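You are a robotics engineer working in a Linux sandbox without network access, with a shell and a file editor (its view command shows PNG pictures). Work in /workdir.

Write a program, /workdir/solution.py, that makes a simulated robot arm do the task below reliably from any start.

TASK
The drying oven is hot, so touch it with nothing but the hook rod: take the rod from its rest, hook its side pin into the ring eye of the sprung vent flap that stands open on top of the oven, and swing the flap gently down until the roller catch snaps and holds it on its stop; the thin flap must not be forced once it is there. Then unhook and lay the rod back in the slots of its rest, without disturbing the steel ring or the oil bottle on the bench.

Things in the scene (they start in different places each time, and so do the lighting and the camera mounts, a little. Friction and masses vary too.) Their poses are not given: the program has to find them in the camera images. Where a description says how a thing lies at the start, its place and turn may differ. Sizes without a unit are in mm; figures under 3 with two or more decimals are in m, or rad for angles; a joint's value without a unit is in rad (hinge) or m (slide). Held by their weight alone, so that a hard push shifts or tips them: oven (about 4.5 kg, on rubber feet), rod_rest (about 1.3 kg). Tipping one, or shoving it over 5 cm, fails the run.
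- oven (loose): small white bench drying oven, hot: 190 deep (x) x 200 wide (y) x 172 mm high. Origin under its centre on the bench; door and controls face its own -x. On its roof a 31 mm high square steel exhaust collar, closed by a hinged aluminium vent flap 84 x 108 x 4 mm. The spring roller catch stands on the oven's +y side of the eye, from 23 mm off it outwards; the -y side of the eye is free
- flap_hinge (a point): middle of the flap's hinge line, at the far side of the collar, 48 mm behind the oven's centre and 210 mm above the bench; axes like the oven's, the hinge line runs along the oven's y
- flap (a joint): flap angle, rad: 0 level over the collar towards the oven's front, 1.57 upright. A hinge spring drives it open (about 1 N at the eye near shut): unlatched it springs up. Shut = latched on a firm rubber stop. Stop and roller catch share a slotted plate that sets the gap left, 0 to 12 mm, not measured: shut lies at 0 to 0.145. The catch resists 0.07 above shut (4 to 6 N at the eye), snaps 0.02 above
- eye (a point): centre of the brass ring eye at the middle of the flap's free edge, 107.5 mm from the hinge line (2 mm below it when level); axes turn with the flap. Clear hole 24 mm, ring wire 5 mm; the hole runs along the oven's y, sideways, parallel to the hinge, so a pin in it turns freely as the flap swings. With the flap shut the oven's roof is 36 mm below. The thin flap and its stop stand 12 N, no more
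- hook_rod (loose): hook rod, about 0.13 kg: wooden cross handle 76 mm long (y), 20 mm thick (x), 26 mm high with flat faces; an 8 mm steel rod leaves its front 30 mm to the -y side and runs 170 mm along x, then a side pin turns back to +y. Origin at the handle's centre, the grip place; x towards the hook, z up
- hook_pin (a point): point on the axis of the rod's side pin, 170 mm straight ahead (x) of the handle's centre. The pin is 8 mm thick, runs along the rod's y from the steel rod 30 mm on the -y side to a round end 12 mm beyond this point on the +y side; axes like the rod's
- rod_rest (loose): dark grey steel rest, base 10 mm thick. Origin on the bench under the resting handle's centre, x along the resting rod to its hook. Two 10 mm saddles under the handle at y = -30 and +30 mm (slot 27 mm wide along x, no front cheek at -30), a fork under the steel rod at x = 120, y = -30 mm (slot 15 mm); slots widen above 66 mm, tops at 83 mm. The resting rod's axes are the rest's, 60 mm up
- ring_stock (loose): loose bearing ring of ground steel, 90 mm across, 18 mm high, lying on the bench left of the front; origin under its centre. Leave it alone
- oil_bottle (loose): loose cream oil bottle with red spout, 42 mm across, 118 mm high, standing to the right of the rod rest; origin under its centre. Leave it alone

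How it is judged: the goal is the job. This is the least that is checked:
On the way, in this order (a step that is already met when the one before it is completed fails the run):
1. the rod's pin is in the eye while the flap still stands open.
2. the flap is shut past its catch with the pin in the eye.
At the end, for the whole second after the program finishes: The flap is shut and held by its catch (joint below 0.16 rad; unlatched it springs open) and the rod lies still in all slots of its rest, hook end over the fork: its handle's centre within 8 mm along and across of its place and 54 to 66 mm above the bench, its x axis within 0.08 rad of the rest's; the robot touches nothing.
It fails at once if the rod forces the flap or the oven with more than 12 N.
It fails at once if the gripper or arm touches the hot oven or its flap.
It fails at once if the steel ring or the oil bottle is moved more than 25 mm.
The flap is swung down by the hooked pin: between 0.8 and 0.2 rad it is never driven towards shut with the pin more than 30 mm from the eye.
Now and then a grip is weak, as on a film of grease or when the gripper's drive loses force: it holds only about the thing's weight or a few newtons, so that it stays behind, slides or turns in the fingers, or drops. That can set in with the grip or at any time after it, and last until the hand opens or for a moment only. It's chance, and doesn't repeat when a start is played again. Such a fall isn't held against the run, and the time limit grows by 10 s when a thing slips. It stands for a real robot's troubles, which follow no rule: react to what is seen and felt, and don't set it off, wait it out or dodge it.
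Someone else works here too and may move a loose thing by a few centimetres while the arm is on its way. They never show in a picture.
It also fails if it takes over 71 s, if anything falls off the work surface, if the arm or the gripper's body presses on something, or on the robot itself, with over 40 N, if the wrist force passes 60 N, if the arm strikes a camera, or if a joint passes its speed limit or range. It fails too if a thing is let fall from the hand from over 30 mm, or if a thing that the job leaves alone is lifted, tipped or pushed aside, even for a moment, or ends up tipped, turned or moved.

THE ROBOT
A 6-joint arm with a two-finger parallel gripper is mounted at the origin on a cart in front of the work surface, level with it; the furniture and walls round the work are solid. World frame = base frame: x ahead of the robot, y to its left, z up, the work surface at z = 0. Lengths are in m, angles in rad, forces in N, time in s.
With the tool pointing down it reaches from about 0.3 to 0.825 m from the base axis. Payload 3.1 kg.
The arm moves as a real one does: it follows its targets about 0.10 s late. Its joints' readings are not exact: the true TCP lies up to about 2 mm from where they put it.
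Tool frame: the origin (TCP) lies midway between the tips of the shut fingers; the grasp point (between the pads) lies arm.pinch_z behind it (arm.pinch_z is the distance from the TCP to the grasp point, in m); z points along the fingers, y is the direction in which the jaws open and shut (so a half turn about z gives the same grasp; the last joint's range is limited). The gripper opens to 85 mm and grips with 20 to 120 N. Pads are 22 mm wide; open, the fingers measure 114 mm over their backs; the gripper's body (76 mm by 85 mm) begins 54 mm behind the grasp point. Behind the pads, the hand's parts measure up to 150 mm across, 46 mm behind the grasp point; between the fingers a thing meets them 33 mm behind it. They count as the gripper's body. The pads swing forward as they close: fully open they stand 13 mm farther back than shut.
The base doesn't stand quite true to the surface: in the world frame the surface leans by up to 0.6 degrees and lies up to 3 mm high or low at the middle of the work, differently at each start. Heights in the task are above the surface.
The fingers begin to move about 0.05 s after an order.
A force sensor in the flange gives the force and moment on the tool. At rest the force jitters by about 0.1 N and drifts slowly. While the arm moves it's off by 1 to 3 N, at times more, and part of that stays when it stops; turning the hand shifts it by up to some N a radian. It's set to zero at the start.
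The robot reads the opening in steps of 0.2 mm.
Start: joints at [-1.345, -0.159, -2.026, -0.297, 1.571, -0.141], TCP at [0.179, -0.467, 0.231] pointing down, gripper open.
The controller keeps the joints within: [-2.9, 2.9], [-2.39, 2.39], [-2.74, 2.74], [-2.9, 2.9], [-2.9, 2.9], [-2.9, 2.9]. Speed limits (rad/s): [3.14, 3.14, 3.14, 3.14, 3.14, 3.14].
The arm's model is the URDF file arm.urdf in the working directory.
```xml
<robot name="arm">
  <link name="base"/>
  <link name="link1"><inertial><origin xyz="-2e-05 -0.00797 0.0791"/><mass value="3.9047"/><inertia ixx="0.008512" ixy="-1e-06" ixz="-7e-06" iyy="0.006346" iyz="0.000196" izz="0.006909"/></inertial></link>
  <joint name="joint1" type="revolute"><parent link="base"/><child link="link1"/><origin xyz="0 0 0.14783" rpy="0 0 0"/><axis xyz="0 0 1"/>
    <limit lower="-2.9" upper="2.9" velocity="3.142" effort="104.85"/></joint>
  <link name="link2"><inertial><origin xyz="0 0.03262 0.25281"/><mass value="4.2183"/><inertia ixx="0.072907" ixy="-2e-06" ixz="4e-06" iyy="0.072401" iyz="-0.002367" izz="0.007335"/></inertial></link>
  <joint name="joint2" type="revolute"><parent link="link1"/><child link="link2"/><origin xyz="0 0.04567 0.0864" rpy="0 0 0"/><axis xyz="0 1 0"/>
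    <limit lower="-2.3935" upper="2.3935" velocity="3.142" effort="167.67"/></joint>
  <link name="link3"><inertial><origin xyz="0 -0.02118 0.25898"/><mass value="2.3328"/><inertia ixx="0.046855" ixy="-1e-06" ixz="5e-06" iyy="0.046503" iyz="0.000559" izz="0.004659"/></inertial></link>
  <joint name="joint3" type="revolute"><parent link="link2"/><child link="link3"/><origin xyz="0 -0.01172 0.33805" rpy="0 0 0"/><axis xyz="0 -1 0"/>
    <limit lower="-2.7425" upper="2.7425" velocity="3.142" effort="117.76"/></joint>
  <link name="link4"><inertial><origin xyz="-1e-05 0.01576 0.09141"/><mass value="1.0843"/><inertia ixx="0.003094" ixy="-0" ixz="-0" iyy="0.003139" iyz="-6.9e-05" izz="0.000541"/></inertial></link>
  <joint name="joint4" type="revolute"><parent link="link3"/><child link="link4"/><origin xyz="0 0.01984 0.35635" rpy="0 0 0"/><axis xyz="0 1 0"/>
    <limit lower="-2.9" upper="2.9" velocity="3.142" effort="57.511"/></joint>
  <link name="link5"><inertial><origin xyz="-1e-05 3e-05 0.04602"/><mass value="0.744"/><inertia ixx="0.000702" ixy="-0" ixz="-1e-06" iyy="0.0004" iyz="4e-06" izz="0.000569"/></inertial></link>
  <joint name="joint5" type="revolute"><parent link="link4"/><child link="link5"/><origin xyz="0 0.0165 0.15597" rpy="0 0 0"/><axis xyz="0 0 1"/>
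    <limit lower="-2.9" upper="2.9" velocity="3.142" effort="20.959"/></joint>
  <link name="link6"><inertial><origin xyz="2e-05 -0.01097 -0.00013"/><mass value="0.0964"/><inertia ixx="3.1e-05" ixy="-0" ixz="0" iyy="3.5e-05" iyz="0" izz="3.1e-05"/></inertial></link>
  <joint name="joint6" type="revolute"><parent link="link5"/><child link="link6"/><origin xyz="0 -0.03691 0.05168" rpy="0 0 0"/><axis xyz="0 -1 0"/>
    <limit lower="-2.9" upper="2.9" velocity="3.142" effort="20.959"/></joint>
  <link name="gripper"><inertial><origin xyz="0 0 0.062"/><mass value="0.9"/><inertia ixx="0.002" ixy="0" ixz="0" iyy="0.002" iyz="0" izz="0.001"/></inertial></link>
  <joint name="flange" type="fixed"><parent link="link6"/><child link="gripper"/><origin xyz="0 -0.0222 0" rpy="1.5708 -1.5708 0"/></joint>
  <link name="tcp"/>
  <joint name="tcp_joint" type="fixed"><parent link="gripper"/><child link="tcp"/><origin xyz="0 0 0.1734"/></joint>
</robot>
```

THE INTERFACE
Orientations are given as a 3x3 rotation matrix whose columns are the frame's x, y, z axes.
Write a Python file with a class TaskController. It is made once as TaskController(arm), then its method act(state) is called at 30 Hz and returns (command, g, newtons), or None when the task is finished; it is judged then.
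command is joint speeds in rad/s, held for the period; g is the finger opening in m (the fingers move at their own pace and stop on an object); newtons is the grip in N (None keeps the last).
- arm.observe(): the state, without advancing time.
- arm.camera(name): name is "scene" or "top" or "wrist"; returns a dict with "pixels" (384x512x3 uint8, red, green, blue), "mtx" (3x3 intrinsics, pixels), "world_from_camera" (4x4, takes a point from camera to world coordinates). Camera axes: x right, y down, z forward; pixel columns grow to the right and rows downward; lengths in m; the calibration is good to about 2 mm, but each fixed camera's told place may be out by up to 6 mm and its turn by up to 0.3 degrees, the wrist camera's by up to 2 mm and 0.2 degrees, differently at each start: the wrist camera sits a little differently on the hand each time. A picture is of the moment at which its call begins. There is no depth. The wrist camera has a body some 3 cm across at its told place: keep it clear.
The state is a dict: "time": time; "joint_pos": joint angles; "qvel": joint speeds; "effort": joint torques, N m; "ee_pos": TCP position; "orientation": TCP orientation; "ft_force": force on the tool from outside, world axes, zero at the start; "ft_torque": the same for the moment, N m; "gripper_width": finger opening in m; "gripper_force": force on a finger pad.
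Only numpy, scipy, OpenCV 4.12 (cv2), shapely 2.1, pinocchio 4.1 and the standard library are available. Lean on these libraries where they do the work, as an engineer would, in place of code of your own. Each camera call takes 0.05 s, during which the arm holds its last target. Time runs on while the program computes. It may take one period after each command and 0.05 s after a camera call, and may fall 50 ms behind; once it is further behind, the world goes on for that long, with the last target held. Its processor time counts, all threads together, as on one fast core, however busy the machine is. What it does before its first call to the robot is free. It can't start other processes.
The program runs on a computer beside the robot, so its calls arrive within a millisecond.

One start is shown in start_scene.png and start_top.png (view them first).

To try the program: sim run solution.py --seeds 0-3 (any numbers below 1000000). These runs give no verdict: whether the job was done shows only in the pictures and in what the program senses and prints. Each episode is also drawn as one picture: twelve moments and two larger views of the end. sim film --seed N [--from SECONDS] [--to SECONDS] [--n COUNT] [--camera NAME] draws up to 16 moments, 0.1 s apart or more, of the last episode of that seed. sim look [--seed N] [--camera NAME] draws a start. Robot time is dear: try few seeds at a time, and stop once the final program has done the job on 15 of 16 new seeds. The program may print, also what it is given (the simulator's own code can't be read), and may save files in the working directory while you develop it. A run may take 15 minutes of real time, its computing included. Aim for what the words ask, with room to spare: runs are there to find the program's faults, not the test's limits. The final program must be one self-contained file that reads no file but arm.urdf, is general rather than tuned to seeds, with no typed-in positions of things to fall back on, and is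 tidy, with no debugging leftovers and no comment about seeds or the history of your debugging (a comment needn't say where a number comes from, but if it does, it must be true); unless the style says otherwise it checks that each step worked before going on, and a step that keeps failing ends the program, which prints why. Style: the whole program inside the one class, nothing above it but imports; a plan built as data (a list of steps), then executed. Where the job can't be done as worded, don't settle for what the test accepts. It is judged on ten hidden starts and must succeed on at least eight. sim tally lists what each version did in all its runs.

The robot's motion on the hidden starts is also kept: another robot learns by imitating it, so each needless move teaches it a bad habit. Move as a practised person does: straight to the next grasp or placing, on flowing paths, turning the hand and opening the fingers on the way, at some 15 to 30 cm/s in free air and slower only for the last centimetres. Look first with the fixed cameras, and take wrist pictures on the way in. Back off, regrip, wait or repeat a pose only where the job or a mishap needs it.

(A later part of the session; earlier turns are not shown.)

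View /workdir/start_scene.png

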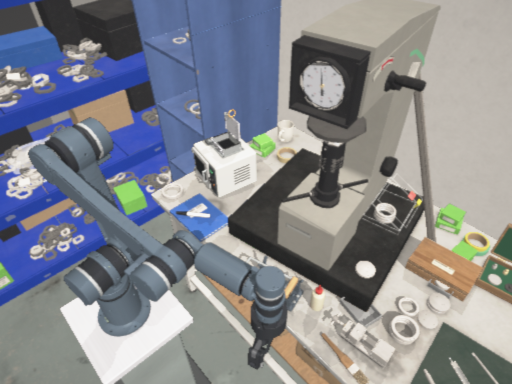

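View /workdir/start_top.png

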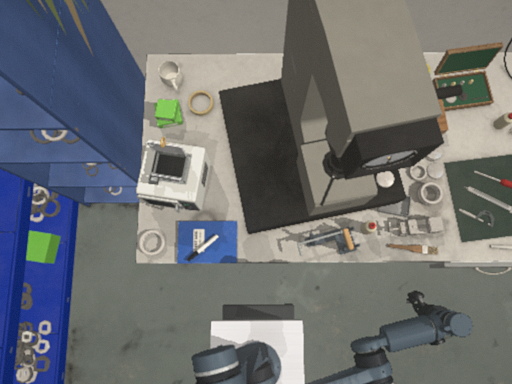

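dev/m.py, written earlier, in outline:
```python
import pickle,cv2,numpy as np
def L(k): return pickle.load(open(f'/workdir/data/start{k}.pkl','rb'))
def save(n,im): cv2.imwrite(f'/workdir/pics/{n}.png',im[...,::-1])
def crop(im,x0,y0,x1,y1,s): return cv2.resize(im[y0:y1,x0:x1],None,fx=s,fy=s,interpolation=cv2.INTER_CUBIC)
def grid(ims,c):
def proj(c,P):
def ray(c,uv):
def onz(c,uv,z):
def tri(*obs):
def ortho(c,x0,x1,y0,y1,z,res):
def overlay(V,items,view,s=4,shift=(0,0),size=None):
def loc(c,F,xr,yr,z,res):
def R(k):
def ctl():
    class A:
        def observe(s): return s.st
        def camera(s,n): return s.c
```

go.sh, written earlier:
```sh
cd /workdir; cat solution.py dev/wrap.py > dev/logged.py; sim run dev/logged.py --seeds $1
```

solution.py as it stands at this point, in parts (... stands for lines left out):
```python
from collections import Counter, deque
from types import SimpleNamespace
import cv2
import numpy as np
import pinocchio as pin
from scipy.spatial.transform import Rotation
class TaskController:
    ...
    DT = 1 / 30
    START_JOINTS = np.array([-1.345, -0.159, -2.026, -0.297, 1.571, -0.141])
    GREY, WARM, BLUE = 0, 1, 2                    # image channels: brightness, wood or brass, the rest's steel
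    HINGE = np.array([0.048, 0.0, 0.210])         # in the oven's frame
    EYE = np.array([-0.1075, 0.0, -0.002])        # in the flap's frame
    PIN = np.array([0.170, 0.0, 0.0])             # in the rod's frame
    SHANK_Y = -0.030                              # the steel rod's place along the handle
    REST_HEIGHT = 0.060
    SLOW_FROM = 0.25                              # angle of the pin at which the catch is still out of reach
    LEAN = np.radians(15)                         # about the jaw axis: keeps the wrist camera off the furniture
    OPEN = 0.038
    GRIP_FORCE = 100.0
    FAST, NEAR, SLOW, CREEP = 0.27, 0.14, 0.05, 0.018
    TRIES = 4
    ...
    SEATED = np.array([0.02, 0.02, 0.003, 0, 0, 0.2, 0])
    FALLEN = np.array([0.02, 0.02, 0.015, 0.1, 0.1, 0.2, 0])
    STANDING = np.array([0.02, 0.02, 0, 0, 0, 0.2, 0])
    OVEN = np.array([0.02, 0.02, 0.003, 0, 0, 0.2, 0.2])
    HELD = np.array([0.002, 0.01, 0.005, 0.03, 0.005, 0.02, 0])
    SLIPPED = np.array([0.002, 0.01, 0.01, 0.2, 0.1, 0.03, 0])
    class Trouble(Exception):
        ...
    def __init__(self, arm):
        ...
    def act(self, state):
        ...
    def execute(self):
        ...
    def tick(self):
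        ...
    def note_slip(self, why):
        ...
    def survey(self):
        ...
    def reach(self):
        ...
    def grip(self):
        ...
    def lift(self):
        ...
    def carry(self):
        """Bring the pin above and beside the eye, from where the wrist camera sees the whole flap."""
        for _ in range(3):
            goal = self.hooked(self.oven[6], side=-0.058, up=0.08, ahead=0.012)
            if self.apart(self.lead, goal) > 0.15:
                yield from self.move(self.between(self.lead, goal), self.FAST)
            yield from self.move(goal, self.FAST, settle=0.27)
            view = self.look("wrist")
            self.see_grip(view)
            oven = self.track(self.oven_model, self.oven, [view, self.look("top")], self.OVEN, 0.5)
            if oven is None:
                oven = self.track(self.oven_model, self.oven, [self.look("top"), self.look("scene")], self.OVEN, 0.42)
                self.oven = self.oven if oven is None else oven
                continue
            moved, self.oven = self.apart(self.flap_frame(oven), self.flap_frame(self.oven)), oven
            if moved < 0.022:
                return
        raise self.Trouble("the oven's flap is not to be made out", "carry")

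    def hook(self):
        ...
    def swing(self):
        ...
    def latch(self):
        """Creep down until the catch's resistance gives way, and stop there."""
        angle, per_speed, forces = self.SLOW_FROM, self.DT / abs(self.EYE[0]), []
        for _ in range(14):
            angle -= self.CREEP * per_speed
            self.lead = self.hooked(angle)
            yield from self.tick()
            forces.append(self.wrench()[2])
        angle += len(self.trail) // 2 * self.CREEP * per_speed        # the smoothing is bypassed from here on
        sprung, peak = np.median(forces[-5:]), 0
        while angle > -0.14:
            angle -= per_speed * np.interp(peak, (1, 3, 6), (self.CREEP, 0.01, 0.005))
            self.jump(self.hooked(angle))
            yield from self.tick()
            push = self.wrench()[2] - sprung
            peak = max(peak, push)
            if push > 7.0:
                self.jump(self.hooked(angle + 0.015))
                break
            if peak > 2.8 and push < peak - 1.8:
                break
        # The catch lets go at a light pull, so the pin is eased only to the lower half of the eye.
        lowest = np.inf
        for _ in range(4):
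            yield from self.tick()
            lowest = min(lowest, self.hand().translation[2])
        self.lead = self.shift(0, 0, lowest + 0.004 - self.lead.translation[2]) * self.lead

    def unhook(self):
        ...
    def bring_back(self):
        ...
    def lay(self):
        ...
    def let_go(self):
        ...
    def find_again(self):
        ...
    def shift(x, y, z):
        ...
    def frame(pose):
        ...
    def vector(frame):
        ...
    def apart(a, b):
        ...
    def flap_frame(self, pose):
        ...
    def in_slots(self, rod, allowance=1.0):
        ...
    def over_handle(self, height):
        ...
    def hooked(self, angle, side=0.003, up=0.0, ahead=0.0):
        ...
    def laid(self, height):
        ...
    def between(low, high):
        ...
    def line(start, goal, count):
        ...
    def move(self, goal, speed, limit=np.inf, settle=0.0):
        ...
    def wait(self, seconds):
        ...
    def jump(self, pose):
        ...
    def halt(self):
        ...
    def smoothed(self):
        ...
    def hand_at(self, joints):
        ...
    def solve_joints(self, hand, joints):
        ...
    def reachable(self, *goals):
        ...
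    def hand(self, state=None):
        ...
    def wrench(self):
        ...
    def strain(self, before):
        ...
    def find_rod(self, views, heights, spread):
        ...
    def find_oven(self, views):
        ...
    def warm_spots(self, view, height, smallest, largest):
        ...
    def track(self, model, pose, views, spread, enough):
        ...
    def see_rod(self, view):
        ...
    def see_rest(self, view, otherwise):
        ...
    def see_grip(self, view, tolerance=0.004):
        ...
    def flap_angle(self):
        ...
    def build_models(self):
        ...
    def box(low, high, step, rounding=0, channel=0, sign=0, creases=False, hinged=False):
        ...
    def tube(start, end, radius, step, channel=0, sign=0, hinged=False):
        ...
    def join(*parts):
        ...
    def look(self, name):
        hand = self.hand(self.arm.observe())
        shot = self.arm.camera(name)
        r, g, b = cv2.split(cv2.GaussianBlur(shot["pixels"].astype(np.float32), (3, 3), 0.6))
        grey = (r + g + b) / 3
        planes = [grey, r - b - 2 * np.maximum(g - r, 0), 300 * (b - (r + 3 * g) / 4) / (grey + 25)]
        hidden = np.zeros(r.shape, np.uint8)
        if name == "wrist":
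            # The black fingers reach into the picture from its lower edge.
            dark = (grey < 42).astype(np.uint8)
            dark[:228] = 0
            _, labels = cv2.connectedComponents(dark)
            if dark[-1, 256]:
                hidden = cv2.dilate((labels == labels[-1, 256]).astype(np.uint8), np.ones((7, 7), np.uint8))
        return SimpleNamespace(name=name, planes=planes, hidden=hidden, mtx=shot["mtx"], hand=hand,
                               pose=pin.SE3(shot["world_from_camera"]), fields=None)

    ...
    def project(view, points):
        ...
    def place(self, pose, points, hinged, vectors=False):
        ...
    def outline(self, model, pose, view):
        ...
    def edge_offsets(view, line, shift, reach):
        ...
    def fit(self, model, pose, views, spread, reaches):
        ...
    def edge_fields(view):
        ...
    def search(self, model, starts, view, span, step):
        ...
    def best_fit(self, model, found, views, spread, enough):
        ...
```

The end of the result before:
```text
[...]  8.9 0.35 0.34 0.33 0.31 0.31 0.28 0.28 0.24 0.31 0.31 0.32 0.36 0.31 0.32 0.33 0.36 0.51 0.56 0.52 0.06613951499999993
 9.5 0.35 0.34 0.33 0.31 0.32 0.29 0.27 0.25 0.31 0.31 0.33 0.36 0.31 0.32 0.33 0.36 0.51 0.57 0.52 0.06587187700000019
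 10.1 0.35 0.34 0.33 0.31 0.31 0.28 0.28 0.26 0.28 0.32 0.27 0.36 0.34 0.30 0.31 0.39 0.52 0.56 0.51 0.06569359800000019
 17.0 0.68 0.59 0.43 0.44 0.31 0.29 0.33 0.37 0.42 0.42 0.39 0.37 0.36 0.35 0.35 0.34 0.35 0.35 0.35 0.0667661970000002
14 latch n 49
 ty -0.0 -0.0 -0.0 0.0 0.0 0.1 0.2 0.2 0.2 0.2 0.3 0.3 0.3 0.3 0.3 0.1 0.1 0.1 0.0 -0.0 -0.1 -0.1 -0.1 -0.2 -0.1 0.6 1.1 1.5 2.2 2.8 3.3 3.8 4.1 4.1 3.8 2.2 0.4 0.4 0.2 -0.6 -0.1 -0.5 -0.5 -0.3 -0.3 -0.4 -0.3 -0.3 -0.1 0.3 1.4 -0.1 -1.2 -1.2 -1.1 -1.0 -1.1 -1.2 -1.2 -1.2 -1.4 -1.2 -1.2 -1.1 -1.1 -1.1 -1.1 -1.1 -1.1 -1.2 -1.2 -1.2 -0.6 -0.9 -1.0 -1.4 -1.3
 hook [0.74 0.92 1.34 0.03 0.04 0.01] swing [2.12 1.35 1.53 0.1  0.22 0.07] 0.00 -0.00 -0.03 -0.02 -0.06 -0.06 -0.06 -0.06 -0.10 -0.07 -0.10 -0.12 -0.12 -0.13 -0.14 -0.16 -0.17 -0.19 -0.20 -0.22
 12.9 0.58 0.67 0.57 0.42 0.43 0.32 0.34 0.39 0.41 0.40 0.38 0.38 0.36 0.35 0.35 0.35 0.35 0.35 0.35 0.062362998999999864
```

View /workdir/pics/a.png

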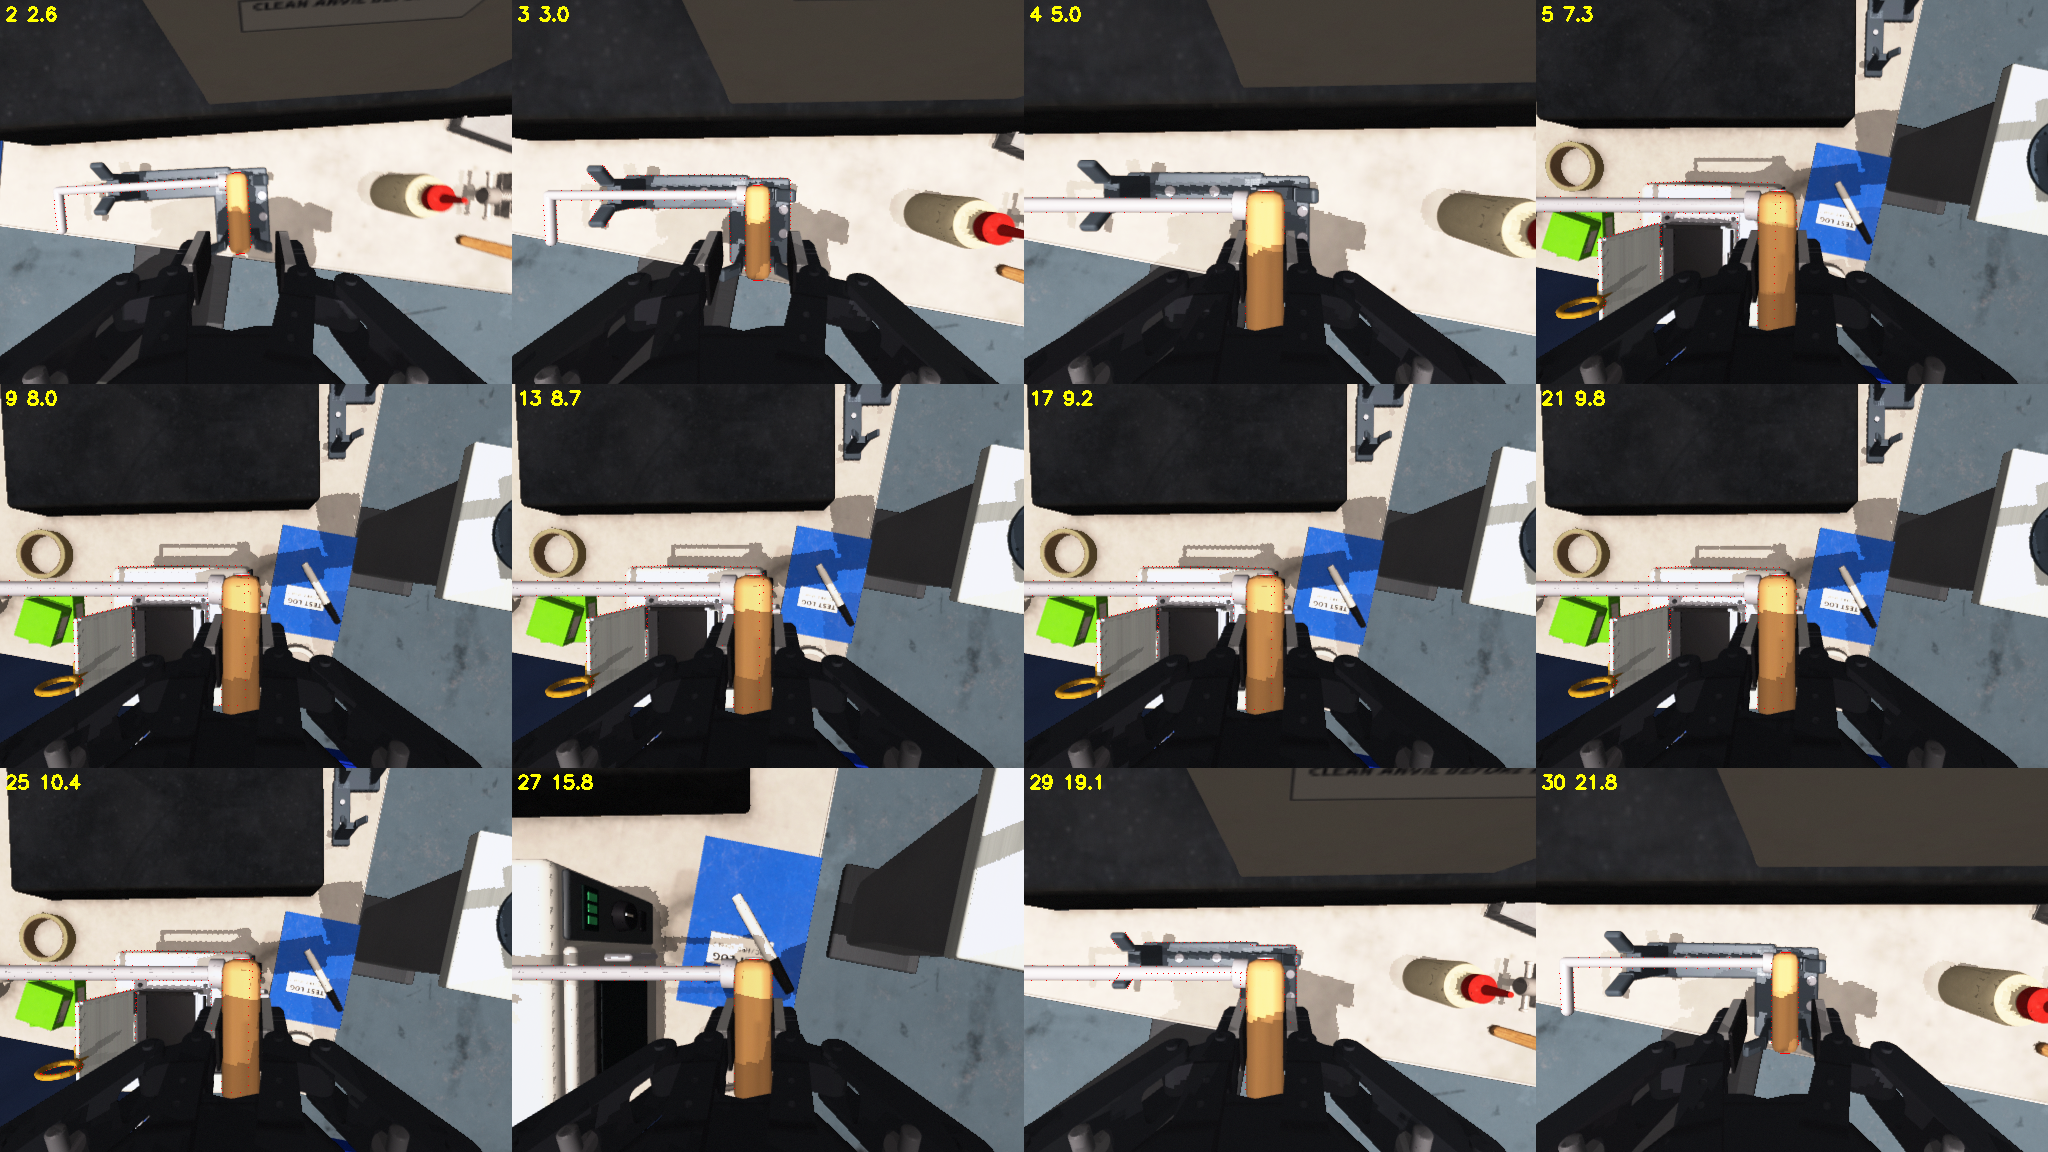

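```bash
cd /workdir; sed -i 's/dark = (grey < 42).astype(np.uint8)/dark = ((grey < 42) \& (b - r < 16)).astype(np.uint8)/' solution.py; cd dev; cat > t14.py <<'E'
from m import *
import sys
C,view=ctl();rng=np.random.default_rng(0);ims=[]
for k in map(int,sys.argv[1:]):
    r=R(k);W=[]
    for st,cur,lead,q,t in r['ticks']:
        C.state=st
        if cur=='latch':W.append(C.wrench())
    if not W: continue
    W=np.array(W);W=W-np.median(W[9:14],0);i=np.argmax(W[:,2]);w=W[i-2:i+1].mean(0)
    fs=[f for f in r['fits'] if f[2]=='oven_model'];f=[f for f in fs if f[1]=='carry'][0];x0=max([g for g in fs if g[1]=='survey'],key=lambda g:g[6])[5];i=f[3]-len(f[4])
    vs=[view(*r['pics'][i+m]) for m in range(len(f[4]))];C.in_hand=np.zeros(7);C.see_grip(vs[0]);o=[]
    for V in (vs,vs[:1]):
        X=[C.track(C.oven_model,x0+rng.uniform(-1,1,7)*[.004,.004,0,0,0,.02,.03],V,C.OVEN,.5) for _ in range(4)]
        E=np.array([np.r_[C.flap_frame(x).act(C.EYE),C.frame(x).act(C.HINGE+C.EYE)] for x in X])*1e3
        o.append(E);q=C.fit(C.oven_model,X[0],V,C.OVEN,(2,))[1]
    print(k,'peak',w[:3].round(1),'q%.2f'%q,'spread',np.ptp(o[0],axis=0).max().round(1),np.ptp(o[1],axis=0).max().round(1),'wrist-only diff',(o[1].mean(0)-o[0].mean(0)).round(1))
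    im=vs[0].pixels.copy();im[vs[0].hidden>0]//=2;im[vs[0].hidden>0,1]+=60;vs[0].pixels=im
    ims.append(overlay(C,[(C.oven_model,X[0])],vs[0],size=(620,460)))
save('b',grid(ims,3))
E
python3 t14.py 7 8 9 10 11 12 13 14
```

View /workdir/pics/b.png

```text
7 peak [-1.1  1.   3.5] q0.86 spread 1.1 0.1 wrist-only diff [-0.2 -0.2  0.4 -0.7 -0.2  0.4]
8 peak [0.5 0.2 4. ] q0.86 spread 0.6 0.5 wrist-only diff [ 0.3  0.2 -0.4  0.1 -0.  -0.4]
9 peak [-0.  -0.7  4.1] q0.85 spread 0.1 0.1 wrist-only diff [ 0.5  0.3 -0.6  0.1 -0.1 -0.7]
10 peak [0.1 0.1 3.7] q0.84 spread 0.8 0.8 wrist-only diff [ 0.2  0.1 -0.2  0.1 -0.  -0.2]
11 peak [0.9 0.2 4.5] q0.79 spread 5.3 6.0 wrist-only diff [ 0.5  0.3 -0.7  1.8  1.1 -0.9]
12 peak [-2.   0.5  4.2] q0.83 spread 3.0 3.3 wrist-only diff [ 0.3  0.1 -0.3 -0.1  0.  -0.4]
13 peak [0.4 0.8 4.1] q0.78 spread 3.2 3.3 wrist-only diff [ 0.   0.1 -0.3  0.7  0.2 -0.4]
14 peak [-0.1  0.5  3.9] q0.83 spread 0.8 0.5 wrist-only diff [-0.  -0.  -0.1 -0.1  0.2 -0.1]
```

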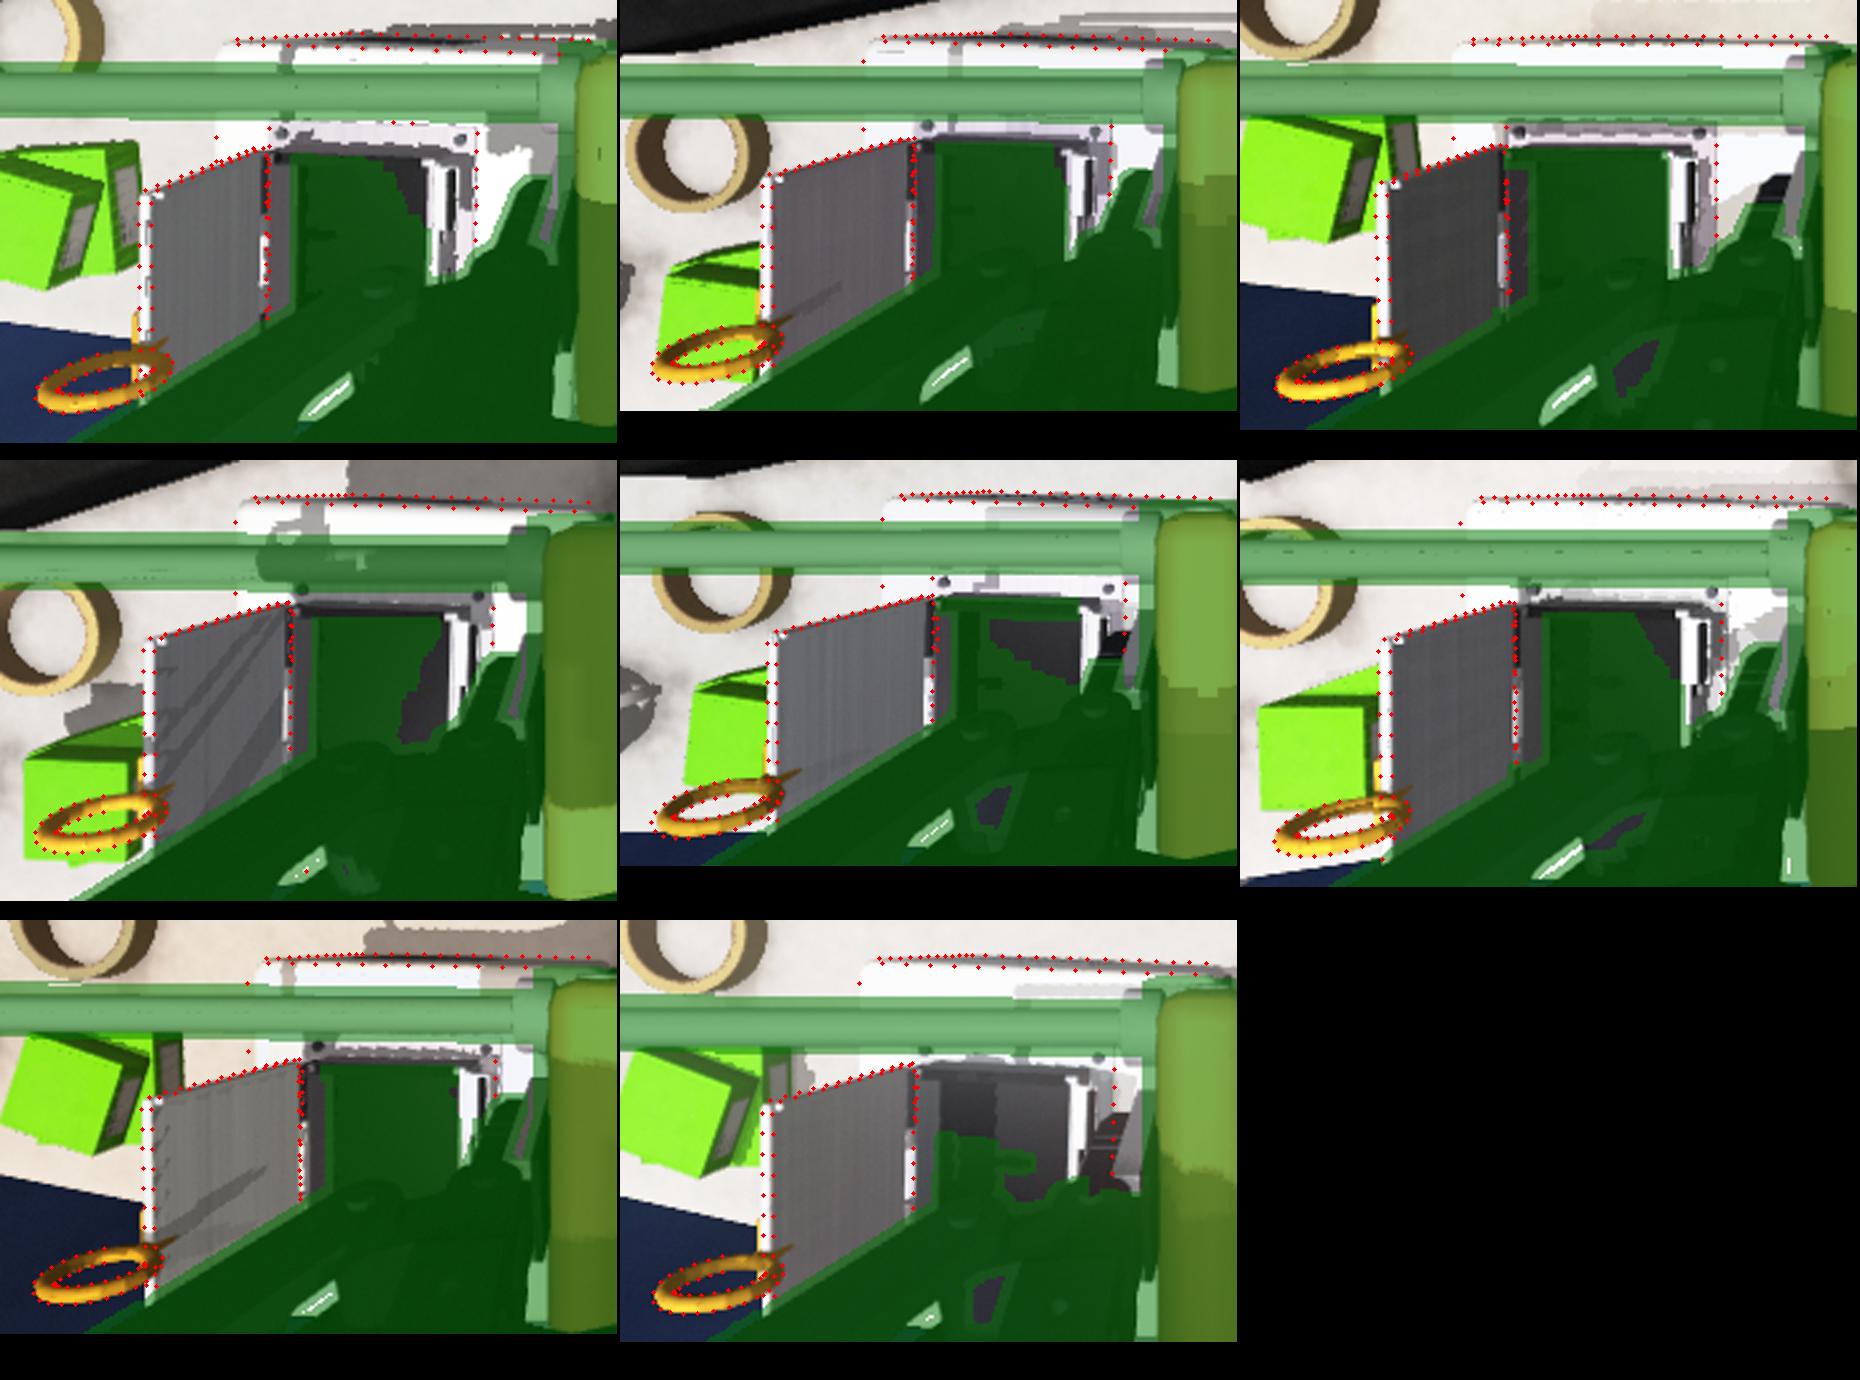

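```bash
cd /workdir; python3 - <<'E'
s=open('solution.py').read()
def rep(a,b):
    global s
    assert a in s,a
    s=s.replace(a,b)
rep('[view, self.look("top")], self.OVEN, 0.5)','[view], self.OVEN, 0.55)')
rep("forces.append(self.wrench()[2])","forces.append(self.wrench())")
rep("""        sprung, peak = np.median(forces[-5:]), 0
""","""        sprung, peak, ahead = np.median(forces[-5:], axis=0), 0, 0
""")
rep("""            self.jump(self.hooked(angle))
            yield from self.tick()
            push = self.wrench()[2] - sprung
            peak = max(peak, push)
            if push > 7.0:
                self.jump(self.hooked(angle + 0.015))
                break
""","""            self.jump(self.hooked(angle, ahead=ahead))
            yield from self.tick()
            aside, _, push = (self.wrench() - sprung)[:3]
            peak = max(peak, push)
            if push > 1:
                ahead += 1e-4 * aside                                 # lets the pin find the bottom of the eye
            if self.strain(sprung) > 7.5:
                self.jump(self.hooked(angle + 0.015, ahead=ahead))
                break
""")
open('solution.py','w').write(s)
E
bash dev/go.sh 100-115 | grep -v -e drawn -e printed | sed 's/(forces.*limit)//'
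```

```text
seed 100: ran (23.26 s, 0.19 s of it while the program computed)
  peaks : {'wrist_N': 4.36, 'joint_speed': 0.52}
    /workdir/data/run16.pkl
    3.8 s, 'lift': the grip has gone weak; going on with 'bring back'.
    Done: the flap is latched and the rod lies in its rest.
seed 101: ran (19.16 s, 0.56 s of it while the program computed)
  peaks : {'wrist_N': 3.81, 'joint_speed': 0.53}
    /workdir/data/run15.pkl
    Done: the flap is latched and the rod lies in its rest.
seed 102: ran (19.68 s, 0.32 s of it while the program computed)
  peaks : {'wrist_N': 3.95, 'joint_speed': 0.54}
    /workdir/data/run15.pkl
    Done: the flap is latched and the rod lies in its rest.
seed 103: ran (19.82 s, 0.16 s of it while the program computed)
  peaks : {'wrist_N': 4.01, 'joint_speed': 0.53}
    /workdir/data/run17.pkl
    Done: the flap is latched and the rod lies in its rest.
seed 104: ran (20.0 s, 0.3 s of it while the program computed)
  peaks : {'wrist_N': 4.02, 'joint_speed': 0.56}
    /workdir/data/run18.pkl
    Done: the flap is latched and the rod lies in its rest.
seed 105: ran (19.32 s, 0.33 s of it while the program computed)
  peaks : {'wrist_N': 3.82, 'joint_speed': 0.51}
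    /workdir/data/run19.pkl
    Done: the flap is latched and the rod lies in its rest.
seed 106: ran (19.93 s, 0.3 s of it while the program computed)
  peaks : {'wrist_N': 4.58, 'joint_speed': 0.55}
    /workdir/data/run20.pkl
    Done: the flap is latched and the rod lies in its rest.
seed 107: ran (27.66 s, 0.28 s of it while the program computed)
  peaks : {'wrist_N': 4.08, 'joint_speed': 0.52}
    /workdir/data/run21.pkl
    5.9 s, 'carry': the grip has gone weak; going on with 'bring back'.
    Done: the flap is latched and the rod lies in its rest.
seed 108: ran (20.08 s, 0.52 s of it while the program computed)
  peaks : {'wrist_N': 3.63, 'joint_speed': 0.54}
    /workdir/data/run22.pkl
    Done: the flap is latched and the rod lies in its rest.
seed 109: ran (19.69 s, 0.29 s of it while the program computed)
  peaks : {'wrist_N': 3.56, 'joint_speed': 0.52}
    /workdir/data/run23.pkl
    Done: the flap is latched and the rod lies in its rest.
seed 110: ran (19.22 s, 0.36 s of it while the program computed)
  peaks : {'wrist_N': 3.64, 'joint_speed': 0.51}
    /workdir/data/run24.pkl
    Done: the flap is latched and the rod lies in its rest.
seed 111: ran (19.55 s, 0.68 s of it while the program computed)
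  peaks : {'wrist_N': 3.78, 'joint_speed': 0.54}
    /workdir/data/run25.pkl
    Done: the flap is latched and the rod lies in its rest.
seed 112: ran (19.92 s, 0.49 s of it while the program computed)
  peaks : {'wrist_N': 4.17, 'joint_speed': 0.52}
    /workdir/data/run26.pkl
    Done: the flap is latched and the rod lies in its rest.
seed 113: ran (18.39 s, 0.09 s of it while the program computed)
  peaks : {'wrist_N': 4.15, 'joint_speed': 0.51}
    /workdir/data/run27.pkl
    Done: the flap is latched and the rod lies in its rest.
seed 114: ran (19.33 s, 0.3 s of it while the program computed)
  peaks : {'wrist_N': 3.84, 'joint_speed': 0.56}
    /workdir/data/run28.pkl
    Done: the flap is latched and the rod lies in its rest.
seed 115: ran (19.72 s, 0.29 s of it while the program computed)
  peaks : {'wrist_N': 3.77, 'joint_speed': 0.53}
    /workdir/data/run29.pkl
    Done: the flap is latched and the rod lies in its rest.
16 run
```

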